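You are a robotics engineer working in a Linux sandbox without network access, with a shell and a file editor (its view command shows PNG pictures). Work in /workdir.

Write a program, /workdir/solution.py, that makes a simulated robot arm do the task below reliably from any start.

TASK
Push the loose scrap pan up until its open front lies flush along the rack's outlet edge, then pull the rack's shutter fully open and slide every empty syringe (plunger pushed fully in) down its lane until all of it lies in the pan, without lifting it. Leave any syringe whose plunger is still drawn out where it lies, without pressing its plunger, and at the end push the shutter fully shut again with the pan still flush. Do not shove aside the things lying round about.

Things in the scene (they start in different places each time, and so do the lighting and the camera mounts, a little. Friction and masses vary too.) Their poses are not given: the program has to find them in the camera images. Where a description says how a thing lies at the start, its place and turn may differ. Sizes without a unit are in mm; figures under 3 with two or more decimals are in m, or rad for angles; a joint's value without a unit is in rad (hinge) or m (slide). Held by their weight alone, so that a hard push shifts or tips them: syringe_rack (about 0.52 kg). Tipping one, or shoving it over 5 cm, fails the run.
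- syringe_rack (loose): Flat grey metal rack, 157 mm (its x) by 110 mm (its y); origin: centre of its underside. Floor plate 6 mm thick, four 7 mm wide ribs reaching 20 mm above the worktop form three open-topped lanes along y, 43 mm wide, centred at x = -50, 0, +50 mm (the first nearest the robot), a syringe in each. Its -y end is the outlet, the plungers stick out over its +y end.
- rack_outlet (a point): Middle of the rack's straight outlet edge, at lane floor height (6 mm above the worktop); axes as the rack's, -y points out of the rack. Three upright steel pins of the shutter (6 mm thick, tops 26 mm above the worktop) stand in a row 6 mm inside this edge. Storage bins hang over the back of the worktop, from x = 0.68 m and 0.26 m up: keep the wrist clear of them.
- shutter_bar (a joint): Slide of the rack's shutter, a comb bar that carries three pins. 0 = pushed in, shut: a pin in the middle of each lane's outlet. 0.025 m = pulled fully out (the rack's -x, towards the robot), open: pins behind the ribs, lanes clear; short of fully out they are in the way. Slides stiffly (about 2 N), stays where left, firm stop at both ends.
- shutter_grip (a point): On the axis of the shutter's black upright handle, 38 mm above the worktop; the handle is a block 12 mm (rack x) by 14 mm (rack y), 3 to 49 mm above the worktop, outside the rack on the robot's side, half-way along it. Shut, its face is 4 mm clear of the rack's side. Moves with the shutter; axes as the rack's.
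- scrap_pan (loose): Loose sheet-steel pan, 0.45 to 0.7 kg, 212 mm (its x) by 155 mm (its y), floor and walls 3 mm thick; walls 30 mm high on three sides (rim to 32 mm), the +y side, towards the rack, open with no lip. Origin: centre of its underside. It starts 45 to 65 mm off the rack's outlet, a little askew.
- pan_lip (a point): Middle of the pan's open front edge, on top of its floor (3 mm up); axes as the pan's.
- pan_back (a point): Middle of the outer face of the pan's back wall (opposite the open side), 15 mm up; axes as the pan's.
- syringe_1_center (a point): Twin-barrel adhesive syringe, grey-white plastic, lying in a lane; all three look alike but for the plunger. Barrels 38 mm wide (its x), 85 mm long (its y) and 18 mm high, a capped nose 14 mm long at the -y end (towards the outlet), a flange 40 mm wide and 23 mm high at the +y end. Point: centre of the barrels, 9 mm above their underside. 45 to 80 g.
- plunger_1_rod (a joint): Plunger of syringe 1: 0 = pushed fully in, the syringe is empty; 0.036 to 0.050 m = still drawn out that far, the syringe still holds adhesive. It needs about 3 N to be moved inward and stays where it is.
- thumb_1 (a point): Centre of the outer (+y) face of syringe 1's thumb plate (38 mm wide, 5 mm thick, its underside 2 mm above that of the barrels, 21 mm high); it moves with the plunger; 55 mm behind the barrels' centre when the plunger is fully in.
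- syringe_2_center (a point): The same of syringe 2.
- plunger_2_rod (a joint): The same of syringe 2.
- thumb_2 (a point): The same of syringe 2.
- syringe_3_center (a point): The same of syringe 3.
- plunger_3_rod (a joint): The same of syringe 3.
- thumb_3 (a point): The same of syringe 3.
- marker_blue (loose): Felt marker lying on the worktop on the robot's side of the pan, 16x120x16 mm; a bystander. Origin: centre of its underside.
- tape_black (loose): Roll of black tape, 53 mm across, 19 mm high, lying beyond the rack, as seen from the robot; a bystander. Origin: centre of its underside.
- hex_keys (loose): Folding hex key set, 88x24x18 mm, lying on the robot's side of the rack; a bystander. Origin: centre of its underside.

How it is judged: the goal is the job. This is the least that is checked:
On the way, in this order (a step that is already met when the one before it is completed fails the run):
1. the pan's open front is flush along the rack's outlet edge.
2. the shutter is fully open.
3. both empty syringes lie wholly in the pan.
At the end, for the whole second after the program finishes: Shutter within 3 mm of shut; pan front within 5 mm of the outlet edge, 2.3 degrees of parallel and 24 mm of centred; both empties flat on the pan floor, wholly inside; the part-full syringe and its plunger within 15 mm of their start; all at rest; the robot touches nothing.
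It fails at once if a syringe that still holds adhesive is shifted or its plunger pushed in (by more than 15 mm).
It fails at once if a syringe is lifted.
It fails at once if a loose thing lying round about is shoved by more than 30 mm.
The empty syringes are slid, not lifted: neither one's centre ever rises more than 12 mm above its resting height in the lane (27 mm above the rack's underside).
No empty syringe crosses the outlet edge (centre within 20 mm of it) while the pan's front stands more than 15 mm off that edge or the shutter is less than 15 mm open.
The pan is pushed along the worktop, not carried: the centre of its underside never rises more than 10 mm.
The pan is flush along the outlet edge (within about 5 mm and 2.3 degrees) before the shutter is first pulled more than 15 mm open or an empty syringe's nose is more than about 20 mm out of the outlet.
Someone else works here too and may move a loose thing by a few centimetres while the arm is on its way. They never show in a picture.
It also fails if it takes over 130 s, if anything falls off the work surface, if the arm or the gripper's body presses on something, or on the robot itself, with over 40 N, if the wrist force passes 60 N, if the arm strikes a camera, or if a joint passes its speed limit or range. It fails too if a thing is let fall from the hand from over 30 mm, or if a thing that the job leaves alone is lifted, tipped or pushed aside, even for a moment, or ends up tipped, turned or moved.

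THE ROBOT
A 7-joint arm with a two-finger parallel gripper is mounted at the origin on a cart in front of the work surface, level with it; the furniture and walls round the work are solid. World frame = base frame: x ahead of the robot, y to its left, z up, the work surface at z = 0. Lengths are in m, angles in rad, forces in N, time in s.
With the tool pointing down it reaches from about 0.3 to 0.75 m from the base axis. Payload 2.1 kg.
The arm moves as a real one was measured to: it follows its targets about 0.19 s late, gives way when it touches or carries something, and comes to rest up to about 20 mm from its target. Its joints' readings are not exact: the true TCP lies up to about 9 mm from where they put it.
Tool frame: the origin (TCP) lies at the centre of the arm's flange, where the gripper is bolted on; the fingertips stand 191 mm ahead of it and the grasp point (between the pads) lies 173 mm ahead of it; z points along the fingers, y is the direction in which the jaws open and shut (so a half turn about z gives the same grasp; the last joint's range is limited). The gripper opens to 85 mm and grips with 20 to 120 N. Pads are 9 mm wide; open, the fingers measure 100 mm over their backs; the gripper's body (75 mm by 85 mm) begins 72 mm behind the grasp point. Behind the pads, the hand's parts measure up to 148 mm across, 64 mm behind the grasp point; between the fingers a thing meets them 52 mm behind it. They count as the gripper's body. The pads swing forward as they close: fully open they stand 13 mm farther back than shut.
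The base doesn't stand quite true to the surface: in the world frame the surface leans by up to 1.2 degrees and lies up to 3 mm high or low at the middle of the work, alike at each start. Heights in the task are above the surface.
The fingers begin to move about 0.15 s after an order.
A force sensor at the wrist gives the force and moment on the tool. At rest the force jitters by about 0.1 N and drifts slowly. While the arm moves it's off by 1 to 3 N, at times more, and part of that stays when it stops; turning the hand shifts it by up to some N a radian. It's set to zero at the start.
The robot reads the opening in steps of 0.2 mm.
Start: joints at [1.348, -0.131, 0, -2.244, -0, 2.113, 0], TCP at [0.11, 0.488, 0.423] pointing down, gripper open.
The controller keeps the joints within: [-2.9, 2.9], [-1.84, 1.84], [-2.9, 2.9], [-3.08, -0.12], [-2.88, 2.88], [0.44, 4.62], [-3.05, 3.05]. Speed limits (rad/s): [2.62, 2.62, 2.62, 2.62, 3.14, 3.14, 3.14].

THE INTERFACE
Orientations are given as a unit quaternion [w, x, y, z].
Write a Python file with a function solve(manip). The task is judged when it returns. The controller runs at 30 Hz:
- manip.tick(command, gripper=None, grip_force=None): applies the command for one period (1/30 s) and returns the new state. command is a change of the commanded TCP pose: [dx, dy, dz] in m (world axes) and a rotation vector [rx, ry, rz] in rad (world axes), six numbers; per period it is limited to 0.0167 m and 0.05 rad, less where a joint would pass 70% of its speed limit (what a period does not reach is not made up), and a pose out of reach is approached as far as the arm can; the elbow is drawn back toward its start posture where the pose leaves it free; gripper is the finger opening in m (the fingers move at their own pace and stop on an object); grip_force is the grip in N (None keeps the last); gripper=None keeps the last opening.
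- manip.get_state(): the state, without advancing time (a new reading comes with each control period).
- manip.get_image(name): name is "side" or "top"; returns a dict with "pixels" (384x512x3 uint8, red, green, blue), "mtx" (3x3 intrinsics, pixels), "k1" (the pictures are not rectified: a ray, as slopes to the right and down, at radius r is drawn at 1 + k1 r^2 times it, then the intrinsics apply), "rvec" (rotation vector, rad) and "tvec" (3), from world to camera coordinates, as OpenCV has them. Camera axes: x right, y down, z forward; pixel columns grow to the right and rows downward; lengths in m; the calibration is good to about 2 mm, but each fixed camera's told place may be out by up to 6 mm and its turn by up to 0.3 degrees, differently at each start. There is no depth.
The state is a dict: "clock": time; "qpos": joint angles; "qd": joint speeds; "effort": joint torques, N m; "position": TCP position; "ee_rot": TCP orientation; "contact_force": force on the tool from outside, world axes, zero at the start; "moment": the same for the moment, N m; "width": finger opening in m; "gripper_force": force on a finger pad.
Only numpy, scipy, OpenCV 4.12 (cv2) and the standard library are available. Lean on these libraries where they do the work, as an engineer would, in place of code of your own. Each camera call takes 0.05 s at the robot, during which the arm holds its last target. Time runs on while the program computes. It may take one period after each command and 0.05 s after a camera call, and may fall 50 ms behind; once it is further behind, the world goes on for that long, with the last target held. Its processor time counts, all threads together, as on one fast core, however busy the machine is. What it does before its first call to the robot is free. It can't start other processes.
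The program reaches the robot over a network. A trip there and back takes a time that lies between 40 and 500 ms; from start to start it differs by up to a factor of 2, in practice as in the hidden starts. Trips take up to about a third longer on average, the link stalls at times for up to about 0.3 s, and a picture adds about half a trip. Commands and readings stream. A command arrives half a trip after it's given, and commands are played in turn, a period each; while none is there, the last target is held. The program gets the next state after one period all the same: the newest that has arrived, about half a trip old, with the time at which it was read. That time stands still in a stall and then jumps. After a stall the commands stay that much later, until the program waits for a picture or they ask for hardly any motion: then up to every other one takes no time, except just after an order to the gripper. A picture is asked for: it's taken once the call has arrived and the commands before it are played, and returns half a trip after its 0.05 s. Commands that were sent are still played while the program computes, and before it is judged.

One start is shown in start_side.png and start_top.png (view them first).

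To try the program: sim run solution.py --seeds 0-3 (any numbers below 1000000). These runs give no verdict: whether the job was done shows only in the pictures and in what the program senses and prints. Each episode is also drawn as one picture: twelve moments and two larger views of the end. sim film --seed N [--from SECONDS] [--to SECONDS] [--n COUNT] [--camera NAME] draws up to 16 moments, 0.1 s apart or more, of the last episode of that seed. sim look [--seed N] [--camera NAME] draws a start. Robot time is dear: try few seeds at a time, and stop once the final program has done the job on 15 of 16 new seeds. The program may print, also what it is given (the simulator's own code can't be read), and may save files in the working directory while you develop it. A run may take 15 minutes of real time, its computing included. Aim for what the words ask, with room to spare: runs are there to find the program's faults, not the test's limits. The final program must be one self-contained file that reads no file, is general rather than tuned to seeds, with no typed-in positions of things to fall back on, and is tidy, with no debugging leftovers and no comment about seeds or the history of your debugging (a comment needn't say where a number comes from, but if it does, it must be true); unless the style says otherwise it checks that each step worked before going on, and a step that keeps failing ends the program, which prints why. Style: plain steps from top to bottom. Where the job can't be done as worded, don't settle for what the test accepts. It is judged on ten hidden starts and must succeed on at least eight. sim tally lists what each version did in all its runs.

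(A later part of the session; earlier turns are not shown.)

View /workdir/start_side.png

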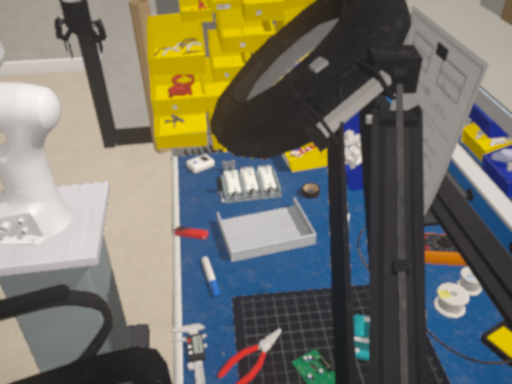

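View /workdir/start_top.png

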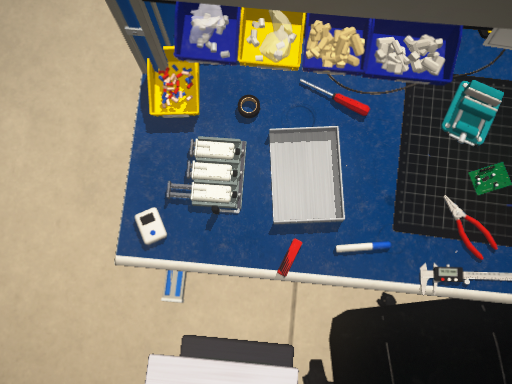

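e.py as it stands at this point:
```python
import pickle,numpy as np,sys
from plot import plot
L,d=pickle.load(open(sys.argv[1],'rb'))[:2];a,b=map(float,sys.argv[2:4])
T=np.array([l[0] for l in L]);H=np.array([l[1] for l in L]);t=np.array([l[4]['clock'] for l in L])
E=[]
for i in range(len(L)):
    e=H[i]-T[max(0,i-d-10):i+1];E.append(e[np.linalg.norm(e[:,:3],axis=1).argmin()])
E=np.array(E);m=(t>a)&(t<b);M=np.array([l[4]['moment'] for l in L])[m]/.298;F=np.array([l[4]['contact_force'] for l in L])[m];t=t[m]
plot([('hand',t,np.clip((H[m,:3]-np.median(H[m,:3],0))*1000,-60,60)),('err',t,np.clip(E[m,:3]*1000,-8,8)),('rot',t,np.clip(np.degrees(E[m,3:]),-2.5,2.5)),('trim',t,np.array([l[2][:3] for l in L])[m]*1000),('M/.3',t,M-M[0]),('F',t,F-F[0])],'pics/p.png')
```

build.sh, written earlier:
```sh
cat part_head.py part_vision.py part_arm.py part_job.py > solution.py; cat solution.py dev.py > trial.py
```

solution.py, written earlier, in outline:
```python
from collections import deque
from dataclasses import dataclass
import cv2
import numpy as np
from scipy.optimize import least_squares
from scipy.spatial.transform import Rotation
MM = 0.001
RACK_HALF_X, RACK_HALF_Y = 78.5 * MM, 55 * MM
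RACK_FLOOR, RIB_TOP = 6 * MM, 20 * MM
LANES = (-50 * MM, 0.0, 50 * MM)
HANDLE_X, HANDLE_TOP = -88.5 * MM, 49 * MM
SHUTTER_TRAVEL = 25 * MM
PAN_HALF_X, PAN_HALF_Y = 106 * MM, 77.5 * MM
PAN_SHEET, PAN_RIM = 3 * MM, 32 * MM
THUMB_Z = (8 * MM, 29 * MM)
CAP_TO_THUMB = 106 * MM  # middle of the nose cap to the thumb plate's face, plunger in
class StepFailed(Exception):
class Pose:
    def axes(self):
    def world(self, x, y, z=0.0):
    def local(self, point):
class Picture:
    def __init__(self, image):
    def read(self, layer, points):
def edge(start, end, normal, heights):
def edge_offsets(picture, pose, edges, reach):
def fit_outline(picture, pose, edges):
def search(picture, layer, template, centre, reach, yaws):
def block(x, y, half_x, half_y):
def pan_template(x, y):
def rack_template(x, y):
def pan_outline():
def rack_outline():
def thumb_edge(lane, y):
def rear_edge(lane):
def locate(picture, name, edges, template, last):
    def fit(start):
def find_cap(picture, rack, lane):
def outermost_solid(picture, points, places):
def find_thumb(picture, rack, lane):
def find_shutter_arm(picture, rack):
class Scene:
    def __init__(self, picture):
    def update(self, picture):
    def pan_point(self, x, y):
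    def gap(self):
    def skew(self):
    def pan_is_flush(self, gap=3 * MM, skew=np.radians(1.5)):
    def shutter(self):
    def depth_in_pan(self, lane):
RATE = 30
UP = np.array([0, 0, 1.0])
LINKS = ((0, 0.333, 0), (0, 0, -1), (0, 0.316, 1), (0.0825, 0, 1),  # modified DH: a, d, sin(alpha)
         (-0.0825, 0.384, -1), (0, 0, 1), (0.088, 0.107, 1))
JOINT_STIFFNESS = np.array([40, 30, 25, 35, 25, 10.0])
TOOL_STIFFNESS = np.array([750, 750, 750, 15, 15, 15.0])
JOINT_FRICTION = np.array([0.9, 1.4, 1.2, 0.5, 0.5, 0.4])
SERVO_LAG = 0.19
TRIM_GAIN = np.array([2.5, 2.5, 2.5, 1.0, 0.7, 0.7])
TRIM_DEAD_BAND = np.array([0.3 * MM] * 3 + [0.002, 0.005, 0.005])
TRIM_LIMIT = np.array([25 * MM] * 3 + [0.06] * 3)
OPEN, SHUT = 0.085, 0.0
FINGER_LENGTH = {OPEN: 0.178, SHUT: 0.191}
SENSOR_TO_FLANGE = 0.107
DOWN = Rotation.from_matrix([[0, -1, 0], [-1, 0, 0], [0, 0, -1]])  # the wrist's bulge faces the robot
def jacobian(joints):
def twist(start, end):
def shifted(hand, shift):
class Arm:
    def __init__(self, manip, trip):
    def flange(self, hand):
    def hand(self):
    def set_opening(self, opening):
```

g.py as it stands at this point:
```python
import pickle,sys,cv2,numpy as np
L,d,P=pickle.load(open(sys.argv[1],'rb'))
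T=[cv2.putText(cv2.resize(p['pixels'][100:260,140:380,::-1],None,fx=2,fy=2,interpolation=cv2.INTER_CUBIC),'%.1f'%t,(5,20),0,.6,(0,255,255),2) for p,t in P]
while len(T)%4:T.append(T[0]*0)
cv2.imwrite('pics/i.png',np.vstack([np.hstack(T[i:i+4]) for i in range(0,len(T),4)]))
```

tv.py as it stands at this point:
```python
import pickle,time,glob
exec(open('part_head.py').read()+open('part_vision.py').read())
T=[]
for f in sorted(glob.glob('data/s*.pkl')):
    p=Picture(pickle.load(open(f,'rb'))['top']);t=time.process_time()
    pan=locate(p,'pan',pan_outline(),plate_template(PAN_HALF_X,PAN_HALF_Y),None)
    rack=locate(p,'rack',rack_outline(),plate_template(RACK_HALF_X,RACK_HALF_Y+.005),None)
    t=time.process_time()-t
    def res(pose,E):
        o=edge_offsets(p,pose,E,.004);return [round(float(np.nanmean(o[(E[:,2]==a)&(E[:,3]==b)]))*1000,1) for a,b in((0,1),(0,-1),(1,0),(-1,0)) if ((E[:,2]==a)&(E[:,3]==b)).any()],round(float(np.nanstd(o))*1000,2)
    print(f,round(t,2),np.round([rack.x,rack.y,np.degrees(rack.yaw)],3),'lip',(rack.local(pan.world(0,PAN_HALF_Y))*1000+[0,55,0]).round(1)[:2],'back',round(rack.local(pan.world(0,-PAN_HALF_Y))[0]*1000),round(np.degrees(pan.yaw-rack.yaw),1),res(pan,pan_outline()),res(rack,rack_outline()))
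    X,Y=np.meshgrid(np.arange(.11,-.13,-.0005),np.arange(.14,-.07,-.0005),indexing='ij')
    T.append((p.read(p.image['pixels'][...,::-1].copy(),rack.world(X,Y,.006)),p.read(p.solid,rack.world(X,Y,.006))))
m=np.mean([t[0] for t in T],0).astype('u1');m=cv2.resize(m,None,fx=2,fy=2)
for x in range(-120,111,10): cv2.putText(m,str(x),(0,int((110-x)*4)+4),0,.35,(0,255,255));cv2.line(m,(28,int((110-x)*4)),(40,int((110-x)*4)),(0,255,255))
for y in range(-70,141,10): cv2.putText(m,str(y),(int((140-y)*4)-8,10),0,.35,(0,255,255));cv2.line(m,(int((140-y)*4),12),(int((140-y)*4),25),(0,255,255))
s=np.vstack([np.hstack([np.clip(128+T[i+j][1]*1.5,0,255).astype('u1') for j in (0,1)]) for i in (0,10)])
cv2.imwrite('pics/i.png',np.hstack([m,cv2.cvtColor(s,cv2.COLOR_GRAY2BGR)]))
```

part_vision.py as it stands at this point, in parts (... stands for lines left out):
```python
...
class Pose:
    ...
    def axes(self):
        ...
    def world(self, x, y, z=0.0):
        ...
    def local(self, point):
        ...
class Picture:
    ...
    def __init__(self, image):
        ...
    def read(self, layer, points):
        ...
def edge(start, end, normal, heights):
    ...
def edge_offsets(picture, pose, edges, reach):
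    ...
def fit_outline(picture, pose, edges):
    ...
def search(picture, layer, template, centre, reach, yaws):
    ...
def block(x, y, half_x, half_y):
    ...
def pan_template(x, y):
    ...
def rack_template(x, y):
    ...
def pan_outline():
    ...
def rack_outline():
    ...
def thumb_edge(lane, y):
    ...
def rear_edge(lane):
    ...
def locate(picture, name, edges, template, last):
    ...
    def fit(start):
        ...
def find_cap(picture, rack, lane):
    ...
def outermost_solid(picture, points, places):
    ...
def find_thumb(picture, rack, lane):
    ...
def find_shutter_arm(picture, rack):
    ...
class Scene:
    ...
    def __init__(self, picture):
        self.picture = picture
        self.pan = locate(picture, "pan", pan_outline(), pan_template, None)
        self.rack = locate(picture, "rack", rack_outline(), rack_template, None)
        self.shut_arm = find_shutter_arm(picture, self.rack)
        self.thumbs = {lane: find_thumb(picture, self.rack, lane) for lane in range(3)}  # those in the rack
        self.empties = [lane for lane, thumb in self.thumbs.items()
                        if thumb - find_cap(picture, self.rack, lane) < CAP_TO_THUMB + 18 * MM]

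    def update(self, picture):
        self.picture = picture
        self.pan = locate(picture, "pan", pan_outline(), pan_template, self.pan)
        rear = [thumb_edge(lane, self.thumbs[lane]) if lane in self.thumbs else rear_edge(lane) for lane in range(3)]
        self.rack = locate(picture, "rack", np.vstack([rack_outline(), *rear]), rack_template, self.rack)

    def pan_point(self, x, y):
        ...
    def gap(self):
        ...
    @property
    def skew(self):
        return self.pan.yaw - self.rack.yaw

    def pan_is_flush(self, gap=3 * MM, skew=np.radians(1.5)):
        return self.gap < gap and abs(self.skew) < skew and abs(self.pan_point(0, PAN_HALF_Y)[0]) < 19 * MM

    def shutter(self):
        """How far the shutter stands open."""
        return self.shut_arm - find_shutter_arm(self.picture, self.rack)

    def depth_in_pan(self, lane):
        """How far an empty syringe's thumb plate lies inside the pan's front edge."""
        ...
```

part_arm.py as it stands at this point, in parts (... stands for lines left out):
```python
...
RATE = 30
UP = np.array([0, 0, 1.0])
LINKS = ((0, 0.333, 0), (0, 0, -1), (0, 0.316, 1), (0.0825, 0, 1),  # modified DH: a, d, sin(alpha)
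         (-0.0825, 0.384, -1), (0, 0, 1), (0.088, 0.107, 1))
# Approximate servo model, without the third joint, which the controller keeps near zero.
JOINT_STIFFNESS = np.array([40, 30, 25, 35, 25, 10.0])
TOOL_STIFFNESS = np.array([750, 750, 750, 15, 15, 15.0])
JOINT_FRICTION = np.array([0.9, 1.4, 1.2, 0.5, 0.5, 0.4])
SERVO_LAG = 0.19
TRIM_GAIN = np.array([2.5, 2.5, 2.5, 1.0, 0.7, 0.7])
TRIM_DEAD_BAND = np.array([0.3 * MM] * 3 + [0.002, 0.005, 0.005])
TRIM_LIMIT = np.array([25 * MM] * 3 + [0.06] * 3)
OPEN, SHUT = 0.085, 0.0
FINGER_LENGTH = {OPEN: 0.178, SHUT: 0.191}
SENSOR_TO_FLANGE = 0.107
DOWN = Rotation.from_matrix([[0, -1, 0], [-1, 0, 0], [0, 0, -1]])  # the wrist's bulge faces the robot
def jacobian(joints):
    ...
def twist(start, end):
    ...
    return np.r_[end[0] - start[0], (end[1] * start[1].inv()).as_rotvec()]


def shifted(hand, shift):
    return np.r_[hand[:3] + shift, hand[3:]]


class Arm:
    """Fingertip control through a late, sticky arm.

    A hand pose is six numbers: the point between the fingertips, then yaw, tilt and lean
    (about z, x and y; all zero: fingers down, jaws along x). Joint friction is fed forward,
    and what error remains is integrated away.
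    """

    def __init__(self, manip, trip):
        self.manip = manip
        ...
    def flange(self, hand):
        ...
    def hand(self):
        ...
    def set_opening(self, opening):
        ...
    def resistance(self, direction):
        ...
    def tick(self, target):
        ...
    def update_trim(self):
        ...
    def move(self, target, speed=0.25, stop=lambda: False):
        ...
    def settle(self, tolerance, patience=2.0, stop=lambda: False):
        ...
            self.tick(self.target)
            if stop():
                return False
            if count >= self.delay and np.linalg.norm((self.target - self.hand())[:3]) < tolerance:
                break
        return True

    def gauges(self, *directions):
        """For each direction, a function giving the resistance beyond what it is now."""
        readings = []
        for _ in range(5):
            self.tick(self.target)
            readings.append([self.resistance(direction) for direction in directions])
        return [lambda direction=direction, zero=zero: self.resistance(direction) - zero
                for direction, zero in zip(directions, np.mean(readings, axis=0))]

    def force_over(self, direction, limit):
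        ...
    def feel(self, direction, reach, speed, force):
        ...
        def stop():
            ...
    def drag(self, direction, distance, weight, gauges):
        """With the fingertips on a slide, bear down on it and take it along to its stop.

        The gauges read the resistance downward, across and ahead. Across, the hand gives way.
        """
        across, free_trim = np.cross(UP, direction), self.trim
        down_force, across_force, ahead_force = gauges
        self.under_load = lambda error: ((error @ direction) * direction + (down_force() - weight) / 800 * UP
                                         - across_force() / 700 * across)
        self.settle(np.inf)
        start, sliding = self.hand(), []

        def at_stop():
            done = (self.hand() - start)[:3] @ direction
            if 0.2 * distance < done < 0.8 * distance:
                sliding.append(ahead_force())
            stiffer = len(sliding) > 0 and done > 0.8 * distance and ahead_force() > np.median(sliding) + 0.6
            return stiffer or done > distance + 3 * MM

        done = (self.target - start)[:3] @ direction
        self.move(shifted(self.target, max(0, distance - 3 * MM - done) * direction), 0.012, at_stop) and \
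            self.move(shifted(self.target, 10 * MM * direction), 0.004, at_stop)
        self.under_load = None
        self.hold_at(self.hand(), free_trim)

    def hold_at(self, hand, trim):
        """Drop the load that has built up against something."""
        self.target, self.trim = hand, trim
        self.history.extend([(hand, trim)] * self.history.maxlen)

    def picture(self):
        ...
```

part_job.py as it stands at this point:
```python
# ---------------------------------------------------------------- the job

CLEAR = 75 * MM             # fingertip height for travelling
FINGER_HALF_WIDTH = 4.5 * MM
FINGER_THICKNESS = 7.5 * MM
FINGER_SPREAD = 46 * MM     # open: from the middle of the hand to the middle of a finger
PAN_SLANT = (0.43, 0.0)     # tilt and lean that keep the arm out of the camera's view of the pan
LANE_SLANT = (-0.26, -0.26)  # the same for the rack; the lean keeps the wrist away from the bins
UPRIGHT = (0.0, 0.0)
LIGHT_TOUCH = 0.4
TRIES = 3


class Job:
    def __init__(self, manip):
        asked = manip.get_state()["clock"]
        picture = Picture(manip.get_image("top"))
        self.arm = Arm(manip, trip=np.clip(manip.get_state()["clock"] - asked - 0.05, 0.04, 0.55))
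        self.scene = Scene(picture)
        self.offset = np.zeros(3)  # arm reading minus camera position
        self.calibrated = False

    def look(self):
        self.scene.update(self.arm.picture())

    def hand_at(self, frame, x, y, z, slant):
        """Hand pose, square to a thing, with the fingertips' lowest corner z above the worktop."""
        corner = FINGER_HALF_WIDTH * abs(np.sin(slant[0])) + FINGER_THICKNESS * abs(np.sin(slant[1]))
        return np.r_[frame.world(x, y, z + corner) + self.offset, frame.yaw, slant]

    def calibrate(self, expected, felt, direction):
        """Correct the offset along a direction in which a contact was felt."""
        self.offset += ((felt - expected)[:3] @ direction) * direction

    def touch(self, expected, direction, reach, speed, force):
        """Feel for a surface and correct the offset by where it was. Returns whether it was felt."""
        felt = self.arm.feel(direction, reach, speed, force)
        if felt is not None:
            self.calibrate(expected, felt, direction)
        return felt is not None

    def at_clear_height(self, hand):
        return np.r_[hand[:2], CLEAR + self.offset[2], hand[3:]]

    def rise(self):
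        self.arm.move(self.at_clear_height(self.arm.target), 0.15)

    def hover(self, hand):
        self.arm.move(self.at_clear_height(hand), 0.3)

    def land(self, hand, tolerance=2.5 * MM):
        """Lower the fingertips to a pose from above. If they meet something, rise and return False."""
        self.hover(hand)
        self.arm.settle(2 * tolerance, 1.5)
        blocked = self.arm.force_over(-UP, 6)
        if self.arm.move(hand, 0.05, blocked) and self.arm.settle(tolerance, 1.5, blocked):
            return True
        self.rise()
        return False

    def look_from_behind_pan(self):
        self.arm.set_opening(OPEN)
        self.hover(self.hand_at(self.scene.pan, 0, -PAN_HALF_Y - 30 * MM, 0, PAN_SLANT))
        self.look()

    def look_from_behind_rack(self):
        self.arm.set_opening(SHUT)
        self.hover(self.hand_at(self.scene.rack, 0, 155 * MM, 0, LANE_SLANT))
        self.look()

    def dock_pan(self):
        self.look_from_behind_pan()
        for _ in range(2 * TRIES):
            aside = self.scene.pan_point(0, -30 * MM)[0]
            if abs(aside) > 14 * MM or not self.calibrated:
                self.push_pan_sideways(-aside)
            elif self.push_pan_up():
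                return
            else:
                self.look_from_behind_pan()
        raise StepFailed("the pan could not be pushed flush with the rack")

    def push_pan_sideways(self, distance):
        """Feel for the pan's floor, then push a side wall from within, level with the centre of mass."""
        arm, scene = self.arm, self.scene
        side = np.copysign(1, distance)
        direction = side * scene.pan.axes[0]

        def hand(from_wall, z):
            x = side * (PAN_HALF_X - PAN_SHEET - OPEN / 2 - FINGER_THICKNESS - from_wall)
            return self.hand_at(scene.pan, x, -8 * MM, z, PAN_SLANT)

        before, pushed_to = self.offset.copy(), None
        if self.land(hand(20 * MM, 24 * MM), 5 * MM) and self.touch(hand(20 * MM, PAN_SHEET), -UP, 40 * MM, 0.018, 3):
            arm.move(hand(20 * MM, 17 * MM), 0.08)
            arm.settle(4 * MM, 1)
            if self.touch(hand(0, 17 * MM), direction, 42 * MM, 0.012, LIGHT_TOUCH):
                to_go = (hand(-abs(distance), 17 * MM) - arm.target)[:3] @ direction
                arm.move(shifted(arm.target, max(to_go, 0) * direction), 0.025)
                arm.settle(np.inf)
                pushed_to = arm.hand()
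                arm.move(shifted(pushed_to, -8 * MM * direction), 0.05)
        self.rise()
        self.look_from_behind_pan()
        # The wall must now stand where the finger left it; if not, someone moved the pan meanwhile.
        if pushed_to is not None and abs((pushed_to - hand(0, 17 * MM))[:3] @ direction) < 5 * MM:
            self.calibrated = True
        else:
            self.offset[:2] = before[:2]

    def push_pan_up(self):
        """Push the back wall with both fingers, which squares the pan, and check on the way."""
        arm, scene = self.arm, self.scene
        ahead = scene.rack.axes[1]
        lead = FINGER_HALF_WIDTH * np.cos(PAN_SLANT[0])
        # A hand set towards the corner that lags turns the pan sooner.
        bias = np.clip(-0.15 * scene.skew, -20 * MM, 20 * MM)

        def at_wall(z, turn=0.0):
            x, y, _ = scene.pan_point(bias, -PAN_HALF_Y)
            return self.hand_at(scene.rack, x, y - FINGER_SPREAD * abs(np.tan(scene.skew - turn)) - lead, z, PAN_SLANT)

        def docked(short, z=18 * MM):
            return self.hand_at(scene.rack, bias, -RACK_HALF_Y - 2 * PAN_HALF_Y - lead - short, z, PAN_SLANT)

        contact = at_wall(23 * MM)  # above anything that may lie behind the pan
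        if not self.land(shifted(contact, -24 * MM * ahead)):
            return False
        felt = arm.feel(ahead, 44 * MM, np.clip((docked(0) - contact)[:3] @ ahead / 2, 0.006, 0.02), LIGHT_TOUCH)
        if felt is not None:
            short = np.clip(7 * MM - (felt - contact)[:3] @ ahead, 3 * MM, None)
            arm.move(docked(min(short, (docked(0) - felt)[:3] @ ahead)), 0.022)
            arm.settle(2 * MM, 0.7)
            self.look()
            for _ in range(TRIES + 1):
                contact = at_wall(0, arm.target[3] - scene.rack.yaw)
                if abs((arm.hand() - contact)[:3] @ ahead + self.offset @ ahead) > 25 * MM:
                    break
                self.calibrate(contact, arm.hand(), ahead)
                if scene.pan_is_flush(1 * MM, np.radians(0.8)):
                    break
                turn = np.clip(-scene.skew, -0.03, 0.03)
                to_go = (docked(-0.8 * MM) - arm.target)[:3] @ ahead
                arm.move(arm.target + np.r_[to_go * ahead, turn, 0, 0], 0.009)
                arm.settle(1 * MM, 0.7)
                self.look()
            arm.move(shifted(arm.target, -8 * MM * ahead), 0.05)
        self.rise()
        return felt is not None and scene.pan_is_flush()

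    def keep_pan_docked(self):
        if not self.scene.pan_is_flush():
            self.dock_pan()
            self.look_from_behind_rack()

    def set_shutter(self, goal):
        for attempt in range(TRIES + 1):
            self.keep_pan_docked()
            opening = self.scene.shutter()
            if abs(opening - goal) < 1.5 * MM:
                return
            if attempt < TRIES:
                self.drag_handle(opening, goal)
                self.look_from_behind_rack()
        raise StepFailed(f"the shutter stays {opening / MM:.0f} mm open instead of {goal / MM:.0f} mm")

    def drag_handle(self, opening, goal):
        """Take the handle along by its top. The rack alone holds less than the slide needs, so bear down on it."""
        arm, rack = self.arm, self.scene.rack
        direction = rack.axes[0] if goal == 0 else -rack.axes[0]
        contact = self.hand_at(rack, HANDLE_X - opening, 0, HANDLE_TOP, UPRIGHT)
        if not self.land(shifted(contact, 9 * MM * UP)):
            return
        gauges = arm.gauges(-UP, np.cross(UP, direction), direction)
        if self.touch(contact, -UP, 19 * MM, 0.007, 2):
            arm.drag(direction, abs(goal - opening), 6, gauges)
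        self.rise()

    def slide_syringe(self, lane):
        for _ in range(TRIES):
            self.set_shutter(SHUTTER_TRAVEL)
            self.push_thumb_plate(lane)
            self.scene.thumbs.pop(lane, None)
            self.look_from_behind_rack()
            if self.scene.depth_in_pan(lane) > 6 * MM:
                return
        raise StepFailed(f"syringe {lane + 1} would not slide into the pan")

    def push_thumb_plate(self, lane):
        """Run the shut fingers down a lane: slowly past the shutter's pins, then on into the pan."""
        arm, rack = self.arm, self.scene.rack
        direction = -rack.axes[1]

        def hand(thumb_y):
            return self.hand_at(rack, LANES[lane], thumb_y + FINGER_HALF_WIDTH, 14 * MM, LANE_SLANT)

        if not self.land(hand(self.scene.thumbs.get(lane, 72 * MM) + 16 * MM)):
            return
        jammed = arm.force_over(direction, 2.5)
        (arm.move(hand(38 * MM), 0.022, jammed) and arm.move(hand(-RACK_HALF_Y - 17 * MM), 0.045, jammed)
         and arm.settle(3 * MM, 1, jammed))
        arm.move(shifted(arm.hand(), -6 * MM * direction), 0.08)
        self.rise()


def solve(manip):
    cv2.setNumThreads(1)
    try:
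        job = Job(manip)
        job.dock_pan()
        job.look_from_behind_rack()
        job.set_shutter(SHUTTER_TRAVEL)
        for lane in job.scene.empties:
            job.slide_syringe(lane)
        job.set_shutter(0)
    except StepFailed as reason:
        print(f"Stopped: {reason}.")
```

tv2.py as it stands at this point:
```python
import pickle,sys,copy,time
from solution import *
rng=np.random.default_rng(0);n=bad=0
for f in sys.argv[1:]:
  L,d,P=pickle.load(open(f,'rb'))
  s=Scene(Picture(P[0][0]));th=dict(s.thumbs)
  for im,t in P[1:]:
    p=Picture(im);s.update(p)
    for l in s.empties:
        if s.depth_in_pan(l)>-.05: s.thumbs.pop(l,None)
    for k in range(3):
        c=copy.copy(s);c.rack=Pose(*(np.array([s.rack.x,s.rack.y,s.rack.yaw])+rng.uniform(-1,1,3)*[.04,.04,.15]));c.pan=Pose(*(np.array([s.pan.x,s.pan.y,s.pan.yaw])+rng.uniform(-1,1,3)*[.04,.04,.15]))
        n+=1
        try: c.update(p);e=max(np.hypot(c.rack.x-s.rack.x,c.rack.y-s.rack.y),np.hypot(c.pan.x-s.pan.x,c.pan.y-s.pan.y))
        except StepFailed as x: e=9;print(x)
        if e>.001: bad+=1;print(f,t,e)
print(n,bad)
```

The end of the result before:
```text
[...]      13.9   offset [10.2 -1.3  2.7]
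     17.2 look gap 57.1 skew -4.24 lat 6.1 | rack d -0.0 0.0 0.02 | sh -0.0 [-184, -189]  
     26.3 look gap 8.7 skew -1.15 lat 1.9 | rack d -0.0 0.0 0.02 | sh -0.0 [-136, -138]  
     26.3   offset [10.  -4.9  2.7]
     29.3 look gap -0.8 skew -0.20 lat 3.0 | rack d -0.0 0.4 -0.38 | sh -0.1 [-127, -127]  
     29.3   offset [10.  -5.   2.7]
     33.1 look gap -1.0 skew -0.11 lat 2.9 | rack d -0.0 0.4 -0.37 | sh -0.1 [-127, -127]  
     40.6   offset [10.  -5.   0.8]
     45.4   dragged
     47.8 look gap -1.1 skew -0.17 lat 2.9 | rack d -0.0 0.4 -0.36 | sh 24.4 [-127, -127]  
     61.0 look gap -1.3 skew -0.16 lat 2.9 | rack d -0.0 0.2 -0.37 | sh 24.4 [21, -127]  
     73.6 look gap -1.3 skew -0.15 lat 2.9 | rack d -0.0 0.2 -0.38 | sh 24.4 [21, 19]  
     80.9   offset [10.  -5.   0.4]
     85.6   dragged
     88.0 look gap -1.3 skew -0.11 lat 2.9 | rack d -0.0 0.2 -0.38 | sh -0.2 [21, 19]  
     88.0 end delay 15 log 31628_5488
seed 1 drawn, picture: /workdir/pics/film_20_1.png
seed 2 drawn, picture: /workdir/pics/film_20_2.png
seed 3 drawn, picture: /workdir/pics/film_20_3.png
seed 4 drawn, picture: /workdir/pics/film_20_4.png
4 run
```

```bash
cd /workdir; sim tally; cat > fl.py <<'E'
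import pickle,sys,cv2,numpy as np
T=[]
for f in sys.argv[1:]:
    L,d,P=pickle.load(open(f'data/r{f}.pkl','rb'))
    a,b=[P[i][0]['pixels'][70:290,110:420,::-1] for i in (0,-1)]
    T.append(cv2.putText(cv2.resize(cv2.addWeighted(a,.3,b,.7,0),None,fx=1.5,fy=1.5,interpolation=cv2.INTER_CUBIC),f,(5,20),0,.6,(0,255,255),2))
while len(T)%4:T.append(T[0]*0)
cv2.imwrite('pics/i.png',np.vstack([np.hstack(T[i:i+4]) for i in range(0,len(T),4)]))
E
python3 fl.py 57261_5121 46323_5292 55674_5265 31628_5488; python3 e.py data/r57261_5121.pkl 7 47
```

View /workdir/pics/i.png

View /workdir/pics/p.png

View /workdir/pics/film_20_4.png

```text
version 1, probe.py: 2 runs, on seeds 0-1; peak wrist force 0 N, highest fall 0 mm, largest shift of a thing to be left alone 0 mm
version 2, probe.py: 10 runs, on seeds 2-11; peak wrist force 0 N, highest fall 0 mm, largest shift of a thing to be left alone 0 mm
version 3, probe2.py: 1 runs, on seeds 0; peak wrist force 16 N, highest fall 0 mm, largest shift of a thing to be left alone 0 mm
version 4, probe3.py: 1 runs, on seeds 0; peak wrist force 2 N, highest fall 0 mm, largest shift of a thing to be left alone 0 mm
version 5, trial.py: 1 runs, on seeds 0; peak wrist force 11 N, highest fall 0 mm, largest shift of a thing to be left alone 53 mm
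version 6, trial.py: 1 runs, on seeds 0; peak wrist force 10 N, highest fall 0 mm, largest shift of a thing to be left alone 2 mm
version 7, trial.py: 4 runs, on seeds 1-4; peak wrist force 9 N, highest fall 0 mm, largest shift of a thing to be left alone 1 mm
The program as it stands hasn't run.
```

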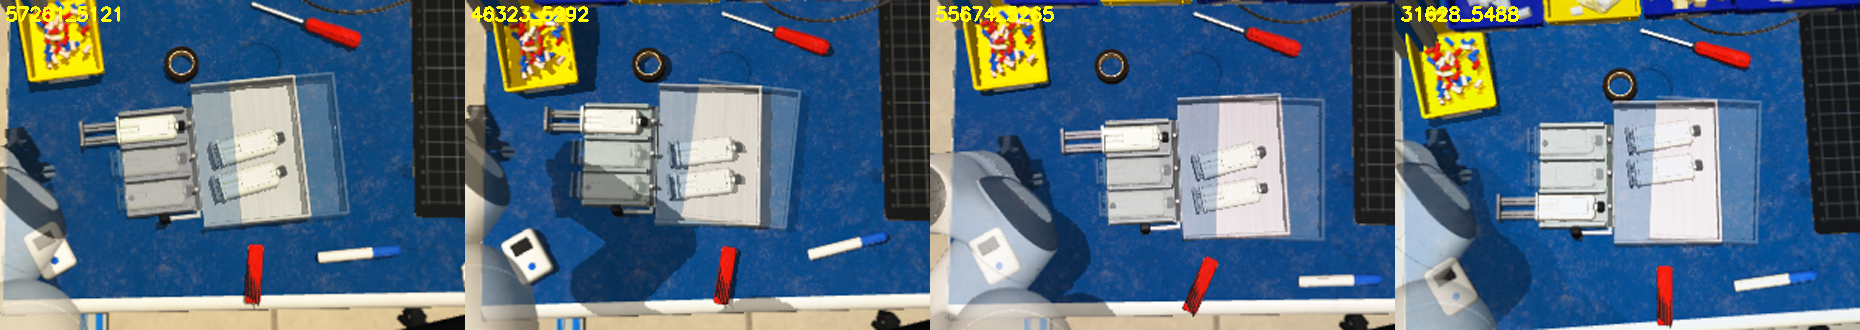

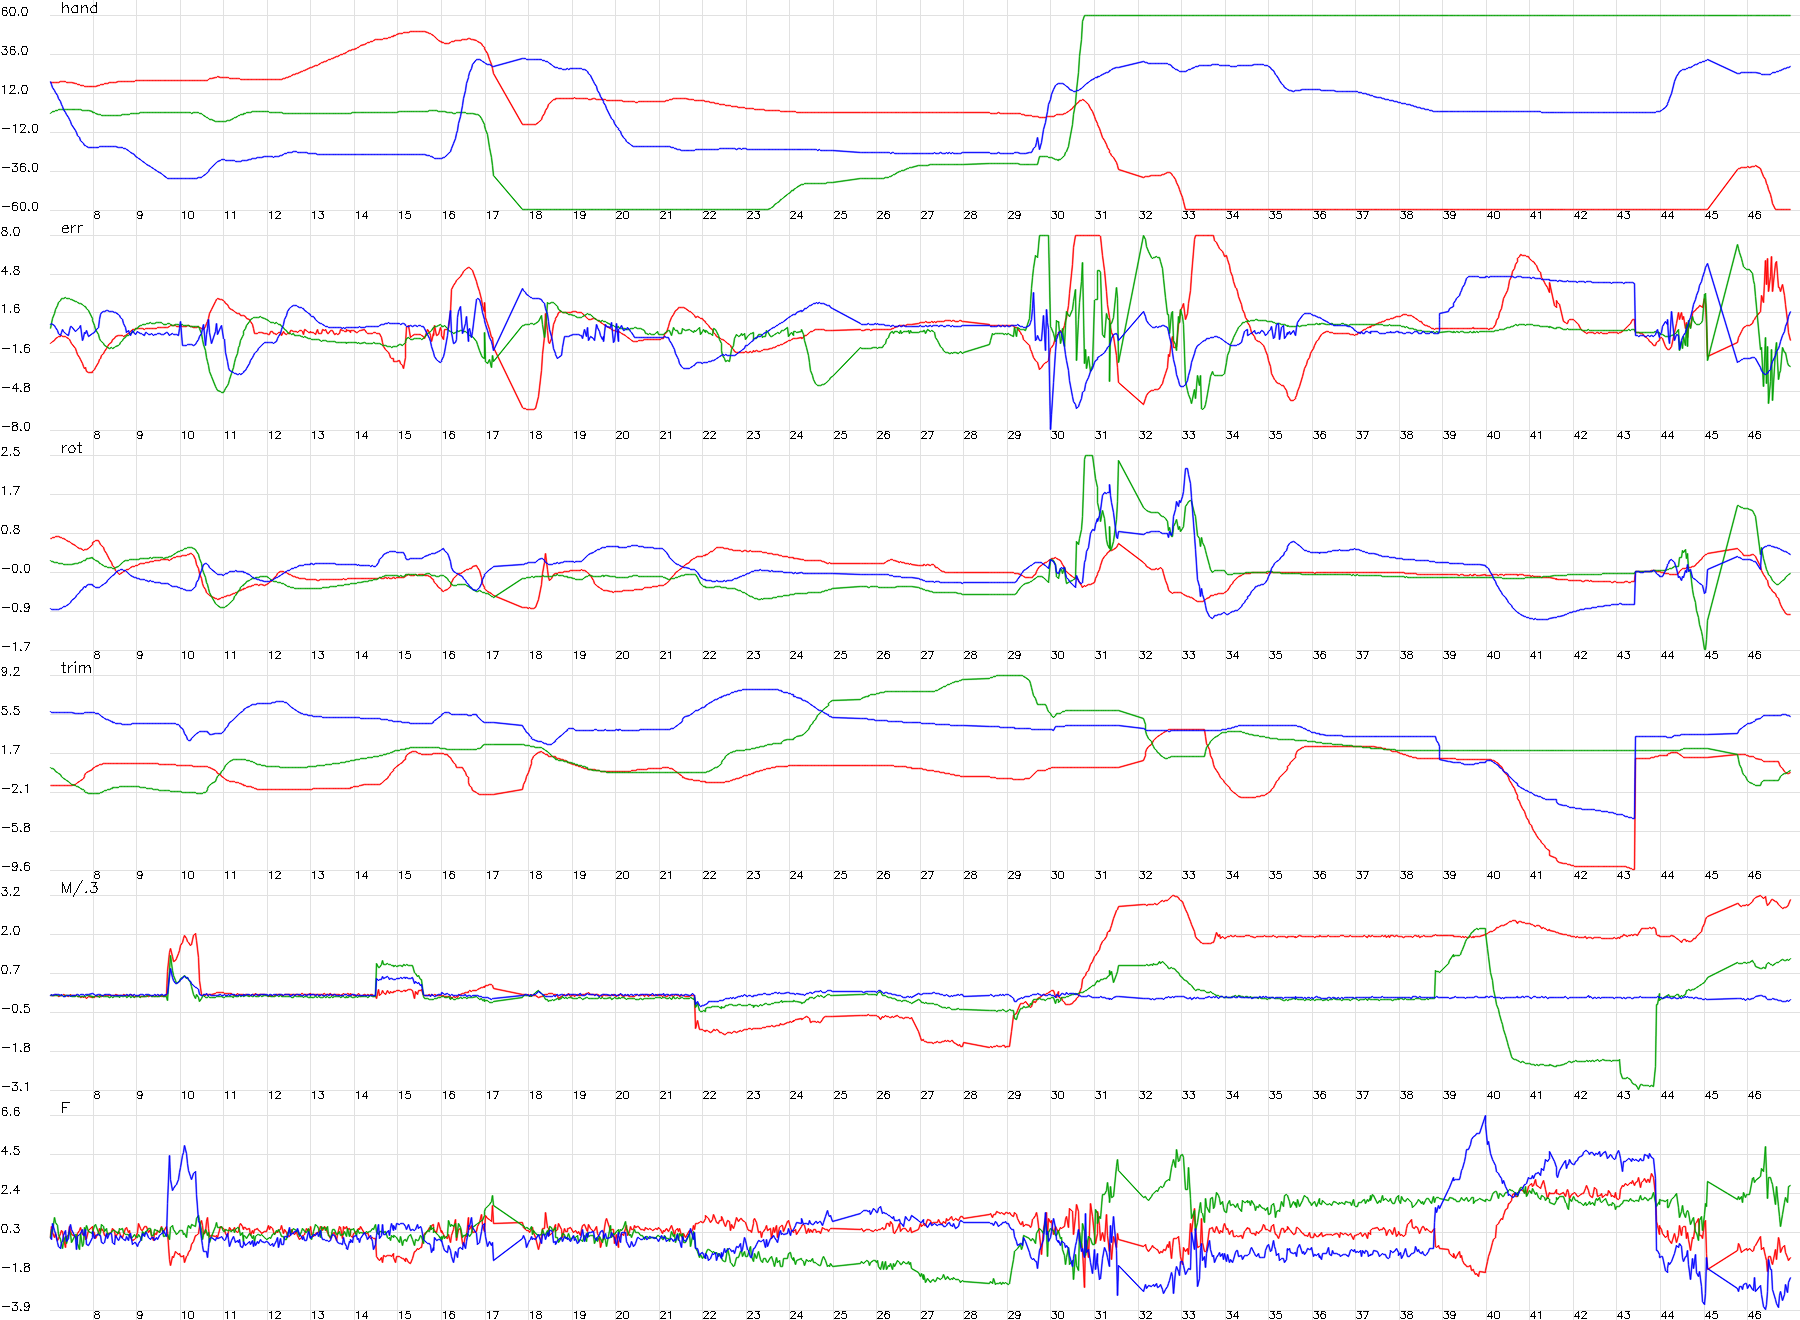

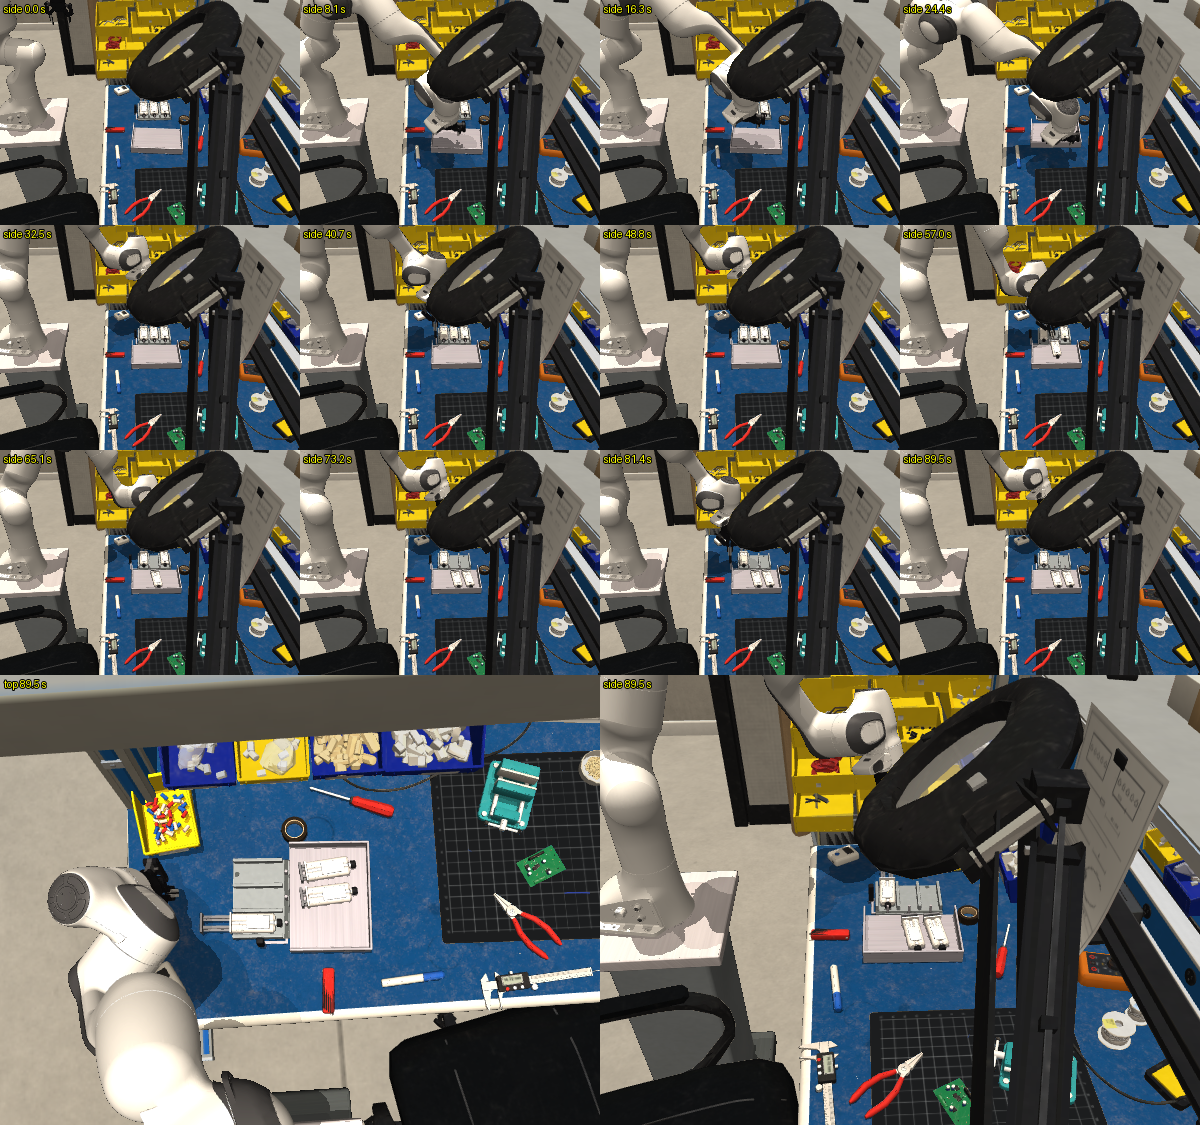

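```bash
cd /workdir; python3 - <<'E'
s=open('part_vision.py').read()
s=s.replace('''    def shutter(self):''','''    def pan_corridor(self):
        """Least and greatest rack x of the pan's middle at which it gets past the things lying round about."""
        y_back = self.pan_point(0, -PAN_HALF_Y)[1] + 15 * MM
        x, y = np.meshgrid(np.arange(-180, 181) * MM, np.arange(y_back, -RACK_HALF_Y - 4 * MM, MM))
        points = self.rack.world(x, y)
        other = self.picture.read(self.picture.solid, points) > 0
        eye = self.picture.eye
        for height in (0, PAN_RIM / 2, PAN_RIM):
            on_pan = self.pan.local(points + (eye - points) * height / eye[2])
            other &= block(on_pan[..., 0], on_pan[..., 1], PAN_HALF_X + 3 * MM, PAN_HALF_Y + 3 * MM) == 0
        other = cv2.morphologyEx(other.astype(np.uint8), cv2.MORPH_OPEN, np.ones((4, 4))) > 0
        return (x[other & (x < -RACK_HALF_X)].max(initial=x.min()) + PAN_HALF_X,
                x[other & (x > RACK_HALF_X)].min(initial=x.max()) - PAN_HALF_X)

    def pan_berth(self):
        """Rack x for the pan's middle: centred, unless that would brush something."""
        least, most = self.pan_corridor()
        margin = min(10 * MM, (most - least) / 2)
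        return np.clip(np.clip(0, least + margin, most - margin), -14 * MM, 14 * MM)

    def shutter(self):''')
open('part_vision.py','w').write(s)

s=open('part_arm.py').read()
s=s.replace('"ZXY"','"ZYX"').replace("then yaw, tilt and lean\n    (about z, x and y;","then yaw, lean and tilt\n    (about z, y and x;")
s=s.replace("[2.5, 2.5, 2.5, 1.0, 0.7, 0.7]","[2.5, 2.5, 2.5, 1.0, 0.7, 0.7]")
s=s.replace('''        self.move(shifted(self.target, max(0, distance - 3 * MM - done) * direction), 0.012, at_stop) and \\
            self.move(''','''        if self.move(shifted(self.target, max(0, distance - 3 * MM - done) * direction), 0.012, at_stop):
            self.move(''')
s=s.replace('''        self.hold_at(self.hand(), free_trim)

    def hold_at(self, hand, trim):
        """Drop the load that has built up against something."""
        self.target, self.trim = hand, trim
        self.history.extend([(hand, trim)] * self.history.maxlen)
''','''        self.target, self.trim = self.hand(), free_trim
        self.history.extend([(self.target, self.trim)] * self.history.maxlen)
''')
s=s.replace("        self.settle(np.inf)\n","        self.wait()\n").replace('''    def gauges(''','''    def wait(self):
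        """Hold the target until the readings have caught up with the commands."""
        for _ in range(self.delay):
            self.tick(self.target)

    def gauges(''')
open('part_arm.py','w').write(s)
E
cat > part_job.py <<'E'
# ---------------------------------------------------------------- the job

CLEAR = 78 * MM              # fingertip height for travelling
FINGER_HALF_WIDTH = 4.5 * MM
FINGER_THICKNESS = 7.5 * MM
FINGER_SPREAD = 46 * MM      # open: from the middle of the hand to the middle of a finger
PAN_SLANT = (0.0, 0.43)      # lean and tilt that keep the arm out of the camera's view of the pan
LANE_SLANT = (-0.26, -0.26)  # the same for the rack; the lean keeps the wrist away from the bins
UPRIGHT = (0.0, 0.0)
LIGHT_TOUCH = 0.4            # N; less than it takes to move the pan
HANDLE_LOAD = 6.0            # N; enough to hold the rack, too little to tip it
TRIES = 3


class Job:
    def __init__(self, manip):
        asked = manip.get_state()["clock"]
        picture = Picture(manip.get_image("top"))
        self.arm = Arm(manip, trip=np.clip(manip.get_state()["clock"] - asked - 0.05, 0.04, 0.55))
        self.scene = Scene(picture)
        self.offset = np.zeros(3)  # arm reading minus camera position
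        self.calibrated = False

    # Small moves that the steps share.

    def hand_at(self, frame, x, y, z, slant):
        """Hand pose, square to a thing, with the fingertips' lowest corner z above the worktop."""
        corner = FINGER_THICKNESS * abs(np.sin(slant[0])) + FINGER_HALF_WIDTH * abs(np.sin(slant[1]))
        return np.r_[frame.world(x, y, z + corner) + self.offset, frame.yaw, slant]

    def calibrate(self, expected, felt, direction):
        """Correct the offset along a direction in which the fingertips are in contact."""
        self.offset += ahead_of(felt, expected, direction) * direction

    def touch(self, expected, direction, reach, speed, force):
        """Feel for a surface and correct the offset by where it was. Returns whether it was felt."""
        felt = self.arm.feel(direction, reach, speed, force)
        if felt is not None:
            self.calibrate(expected, felt, direction)
        return felt is not None

    def hover(self, hand, speed=0.3):
        self.arm.move(np.r_[hand[:2], CLEAR + self.offset[2], hand[3:]], speed)

    def rise(self):
        self.hover(self.arm.target, 0.15)

    def back_off(self, direction):
        self.arm.move(shifted(self.arm.hand(), -8 * MM * direction), 0.06)

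    def land(self, hand, tolerance=2.5 * MM):
        """Lower the fingertips to a pose from above. Returns False if they meet something on the way."""
        self.hover(hand)
        self.arm.settle(2 * tolerance, 1.5)
        blocked = self.arm.force_over(-UP, 4)
        return self.arm.move(hand, 0.05, blocked) and self.arm.settle(tolerance, 1.5, blocked)

    def look(self):
        self.scene.update(self.arm.picture())

    def look_from_behind_pan(self):
        self.arm.set_opening(OPEN)
        self.hover(self.hand_at(self.scene.pan, 0, -PAN_HALF_Y - 30 * MM, 0, PAN_SLANT))
        self.look()

    def look_from_behind_rack(self):
        self.arm.set_opening(SHUT)
        self.hover(self.hand_at(self.scene.rack, 0, 155 * MM, 0, LANE_SLANT))
        self.look()

    # Step 1: the pan.

    def dock_pan(self):
        self.look_from_behind_pan()
        for _ in range(2 * TRIES):
            berth = self.scene.pan_berth()
            aside = self.scene.pan_point(0, -30 * MM)[0] - berth
            if abs(aside) > 14 * MM or not self.calibrated:
                self.push_pan_sideways(-aside)
            elif self.push_pan_up(berth):
                self.look_from_behind_rack()
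                if self.scene.pan_is_flush():
                    return
                self.look_from_behind_pan()
            else:
                self.look_from_behind_pan()
        raise StepFailed("the pan could not be pushed flush with the rack")

    def push_pan_sideways(self, distance):
        """Feel for the pan's floor, then push a side wall from within, level with the centre of mass."""
        arm, scene = self.arm, self.scene
        if abs(distance) < 5 * MM:  # a mere touch moves it this far, so go where there is more room
            distance = np.copysign(MM, np.mean(scene.pan_corridor()) - scene.pan_point(0, 0)[0])
        side = np.sign(distance)
        direction = side * scene.pan.axes[0]

        def hand(from_wall, z=17 * MM):
            x = side * (PAN_HALF_X - PAN_SHEET - OPEN / 2 - FINGER_THICKNESS - from_wall)
            return self.hand_at(scene.pan, x, -8 * MM, z, PAN_SLANT)

        before, pushed_to = self.offset.copy(), None
        if self.land(hand(20 * MM, 24 * MM), 5 * MM) and self.touch(hand(20 * MM, PAN_SHEET), -UP, 40 * MM, 0.018, 2.5):
            arm.move(hand(20 * MM), 0.08)
            arm.settle(4 * MM, 1)
            if self.touch(hand(0), direction, 42 * MM, 0.012, LIGHT_TOUCH):
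                to_go = ahead_of(hand(-abs(distance)), arm.target, direction)
                arm.move(shifted(arm.target, max(to_go, 0) * direction), 0.025)
                arm.wait()
                pushed_to = arm.hand()
                self.back_off(direction)
        self.rise()
        self.look_from_behind_pan()
        # The wall must now stand where the finger left it; if not, someone moved the pan meanwhile.
        if pushed_to is not None and abs(ahead_of(pushed_to, hand(0), direction)) < 5 * MM:
            self.calibrated = True
        else:
            self.offset[:2] = before[:2]

    def push_pan_up(self, berth):
        """Push the back wall with both fingers, which squares the pan. Returns whether it looks flush."""
        arm, scene = self.arm, self.scene
        ahead = scene.rack.axes[1]
        lead = FINGER_HALF_WIDTH * np.cos(PAN_SLANT[1])
        bias = np.clip(-0.15 * scene.skew, -20 * MM, 20 * MM)  # a hand set towards the lagging corner turns it sooner

        def at_wall(hand_skew):
            x, y, _ = scene.pan_point(bias, -PAN_HALF_Y)
            y -= FINGER_SPREAD * abs(np.tan(scene.skew - hand_skew)) + lead
            return self.hand_at(scene.rack, x, y, 23 * MM, PAN_SLANT)  # above anything that may lie there

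        def at_gap(gap):
            return self.hand_at(scene.rack, berth + bias, -RACK_HALF_Y - 2 * PAN_HALF_Y - lead - gap, 18 * MM, PAN_SLANT)

        contact, felt = at_wall(0), None
        if self.land(shifted(contact, -24 * MM * ahead)):
            speed = np.clip(ahead_of(at_gap(0), contact, ahead) / 2, 0.006, 0.02)
            felt = arm.feel(ahead, 44 * MM, speed, LIGHT_TOUCH)
        if felt is not None:
            # Stop short of the rack, whether it is the camera or the contact that tells the truth.
            short = max(7 * MM - ahead_of(felt, contact, ahead), 3 * MM)
            arm.move(at_gap(min(short, ahead_of(at_gap(0), felt, ahead))), 0.022)
            arm.settle(2 * MM, 0.7)
            self.look()
            for _ in range(TRIES + 1):
                contact = at_wall(arm.target[3] - scene.rack.yaw)
                if abs(ahead_of(arm.hand(), contact, ahead) + self.offset @ ahead) > 25 * MM:
                    break  # the fingers are not at the wall
                self.calibrate(contact, arm.hand(), ahead)
                if scene.pan_is_flush(1 * MM, np.radians(0.8)):
                    break
                to_go = ahead_of(at_gap(-0.8 * MM), arm.target, ahead)
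                arm.move(arm.target + np.r_[to_go * ahead, np.clip(-scene.skew, -0.03, 0.03), 0, 0], 0.009)
                arm.settle(1 * MM, 0.7)
                self.look()
            self.back_off(ahead)
        self.rise()
        return felt is not None and scene.pan_is_flush()

    # Steps 2 and 4: the shutter.

    def set_shutter(self, goal):
        """Leave the shutter at one of its stops, with the pan flush."""
        for attempt in range(TRIES + 1):
            if not self.scene.pan_is_flush():
                self.dock_pan()
            opening = self.scene.shutter()
            if abs(opening - goal) < 1.6 * MM:
                return
            if attempt < TRIES:
                self.drag_handle(opening, goal)
                self.look_from_behind_rack()
        raise StepFailed(f"the shutter stays {opening / MM:.0f} mm open instead of {goal / MM:.0f} mm")

    def drag_handle(self, opening, goal):
        """Take the handle along by its top: unless borne down on, the rack slips sooner than its slide does."""
        arm, rack = self.arm, self.scene.rack
        direction = np.sign(opening - goal) * rack.axes[0]
        contact = self.hand_at(rack, HANDLE_X - opening, 0, HANDLE_TOP, UPRIGHT)
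        if self.land(shifted(contact, 9 * MM * UP)):
            gauges = arm.gauges(-UP, np.cross(UP, direction), direction)
            if self.touch(contact, -UP, 19 * MM, 0.007, 2):
                arm.drag(direction, abs(goal - opening), HANDLE_LOAD, gauges)
        self.rise()

    # Step 3: the syringes.

    def slide_syringe(self, lane):
        for _ in range(TRIES):
            self.set_shutter(SHUTTER_TRAVEL)
            self.push_thumb_plate(lane)
            self.look_from_behind_rack()
            if self.scene.depth_in_pan(lane) > 6 * MM:
                return
        raise StepFailed(f"syringe {lane + 1} would not slide into the pan")

    def push_thumb_plate(self, lane):
        """Run the shut fingers down a lane: slowly past the shutter's pins, then on into the pan."""
        arm, scene = self.arm, self.scene
        direction = -scene.rack.axes[1]

        def hand(thumb_y):
            return self.hand_at(scene.rack, LANES[lane], thumb_y + FINGER_HALF_WIDTH, 13 * MM, LANE_SLANT)

        if self.land(hand(scene.start_thumbs[lane] + 16 * MM)):
            scene.pushed.add(lane)
            jammed = arm.force_over(direction, 1.5)
            if arm.move(hand(38 * MM), 0.022, jammed) and arm.move(hand(-RACK_HALF_Y - 18 * MM), 0.045, jammed):
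                arm.settle(3 * MM, 1, jammed)
            self.back_off(direction)
        self.rise()

    def check_syringes(self):
        for lane in self.scene.empties:
            if self.scene.depth_in_pan(lane) < 3 * MM:
                raise StepFailed(f"syringe {lane + 1} no longer lies wholly in the pan")


def solve(manip):
    cv2.setNumThreads(1)
    try:
        job = Job(manip)
        job.dock_pan()
        job.set_shutter(SHUTTER_TRAVEL)
        for lane in job.scene.empties:
            job.slide_syringe(lane)
        job.set_shutter(0)
        job.check_syringes()
    except StepFailed as reason:
        print(f"Stopped: {reason}.")
    else:
        print("Done: the empty syringes lie in the pan, the pan is flush and the shutter is shut.")
E
python3 - <<'E'
s=open('/workdir/part_arm.py').read()
s=s.replace('''class Arm:''','''def ahead_of(hand, other, direction):
    """How far one hand pose lies beyond another along a direction."""
    return (hand - other)[:3] @ direction


class Arm:''')
s=s.replace("(self.hand() - start)[:3] @ direction","ahead_of(self.hand(), start, direction)").replace("(self.target - start)[:3] @ direction","ahead_of(self.target, start, direction)")
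open('/workdir/part_arm.py','w').write(s)
s=open('/workdir/part_vision.py').read()
s=s.replace('''        self.thumbs = {lane: find_thumb(picture, self.rack, lane) for lane in range(3)}  # those in the rack
        self.empties = [lane for lane, thumb in self.thumbs.items()
                        if thumb - find_cap(picture, self.rack, lane) < CAP_TO_THUMB + 18 * MM]
''','''        self.start_thumbs = [find_thumb(picture, self.rack, lane) for lane in range(len(LANES))]
        self.empties = [lane for lane, thumb in enumerate(self.start_thumbs)
                        if thumb - find_cap(picture, self.rack, lane) < CAP_TO_THUMB + 18 * MM]
        self.pushed = set()  # lanes whose syringe has left its place
''')
s=s.replace('''[thumb_edge(lane, self.thumbs[lane]) if lane in self.thumbs else rear_edge(lane) for lane in range(3)]''','''[rear_edge(lane) if lane in self.pushed else thumb_edge(lane, thumb)
                for lane, thumb in enumerate(self.start_thumbs)]''')
open('/workdir/part_vision.py','w').write(s)
E
sed -i 's/;th=dict(s.thumbs)//; s/s.thumbs.pop(l,None)/s.pushed.add(l)/' tv2.py
sh build.sh; python3 - <<'E'
import pickle,glob
from solution import *
for f in sorted(glob.glob('data/s*.pkl')):
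    s=Scene(Picture(pickle.load(open(f,'rb'))['top']));print(f,np.round(np.array(s.pan_corridor())*1e3),round(s.pan_berth()*1e3))
for f in glob.glob('data/r*.pkl'):
    P=pickle.load(open(f,'rb'))[2];s=Scene(Picture(P[0][0]));o=[]
    for im,t in P[:6]: s.update(Picture(im));o.append(np.round(np.array(s.pan_corridor())*1e3).tolist())
    print(f,o)
E
python3 tv2.py data/r*.pkl
```

```text
data/s000.pkl [-28.  22.] 0
data/s001.pkl [-71.  26.] 0
data/s002.pkl [-28.  27.] 0
data/s003.pkl [-24.  67.] 0
data/s004.pkl [-27.   9.] -1
data/s005.pkl [-35.  63.] 0
data/s006.pkl [-9. 53.] 1
data/s007.pkl [-35.  74.] 0
data/s008.pkl [-36.  66.] 0
data/s009.pkl [-24.  74.] 0
data/s010.pkl [-22.  74.] 0
data/s011.pkl [-21.  74.] 0
data/r31628_5488.pkl [[-27.0, 9.0], [-1.0, 9.0], [-27.0, 9.0], [-27.0, 9.0], [-26.0, 17.0], [-26.0, 17.0]]
data/r55674_5265.pkl [[-24.0, 67.0], [-8.0, 67.0], [-24.0, 67.0], [-24.0, 74.0], [-23.0, 74.0], [-23.0, 74.0]]
data/r46323_5292.pkl [[-27.0, 27.0], [-1.0, 27.0], [-27.0, 27.0], [-27.0, 27.0], [-27.0, 31.0], [-27.0, 27.0]]
data/r57261_5121.pkl [[-28.0, 22.0], [-4.0, 22.0], [-28.0, 23.0], [-27.0, 23.0], [-26.0, 24.0], [-26.0, 24.0]]
data/r47570_5429.pkl [[-71.0, 26.0], [-71.0, 26.0], [-71.0, 26.0], [-74.0, 26.0], [-74.0, 27.0], [-74.0, 27.0]]
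135 0
```

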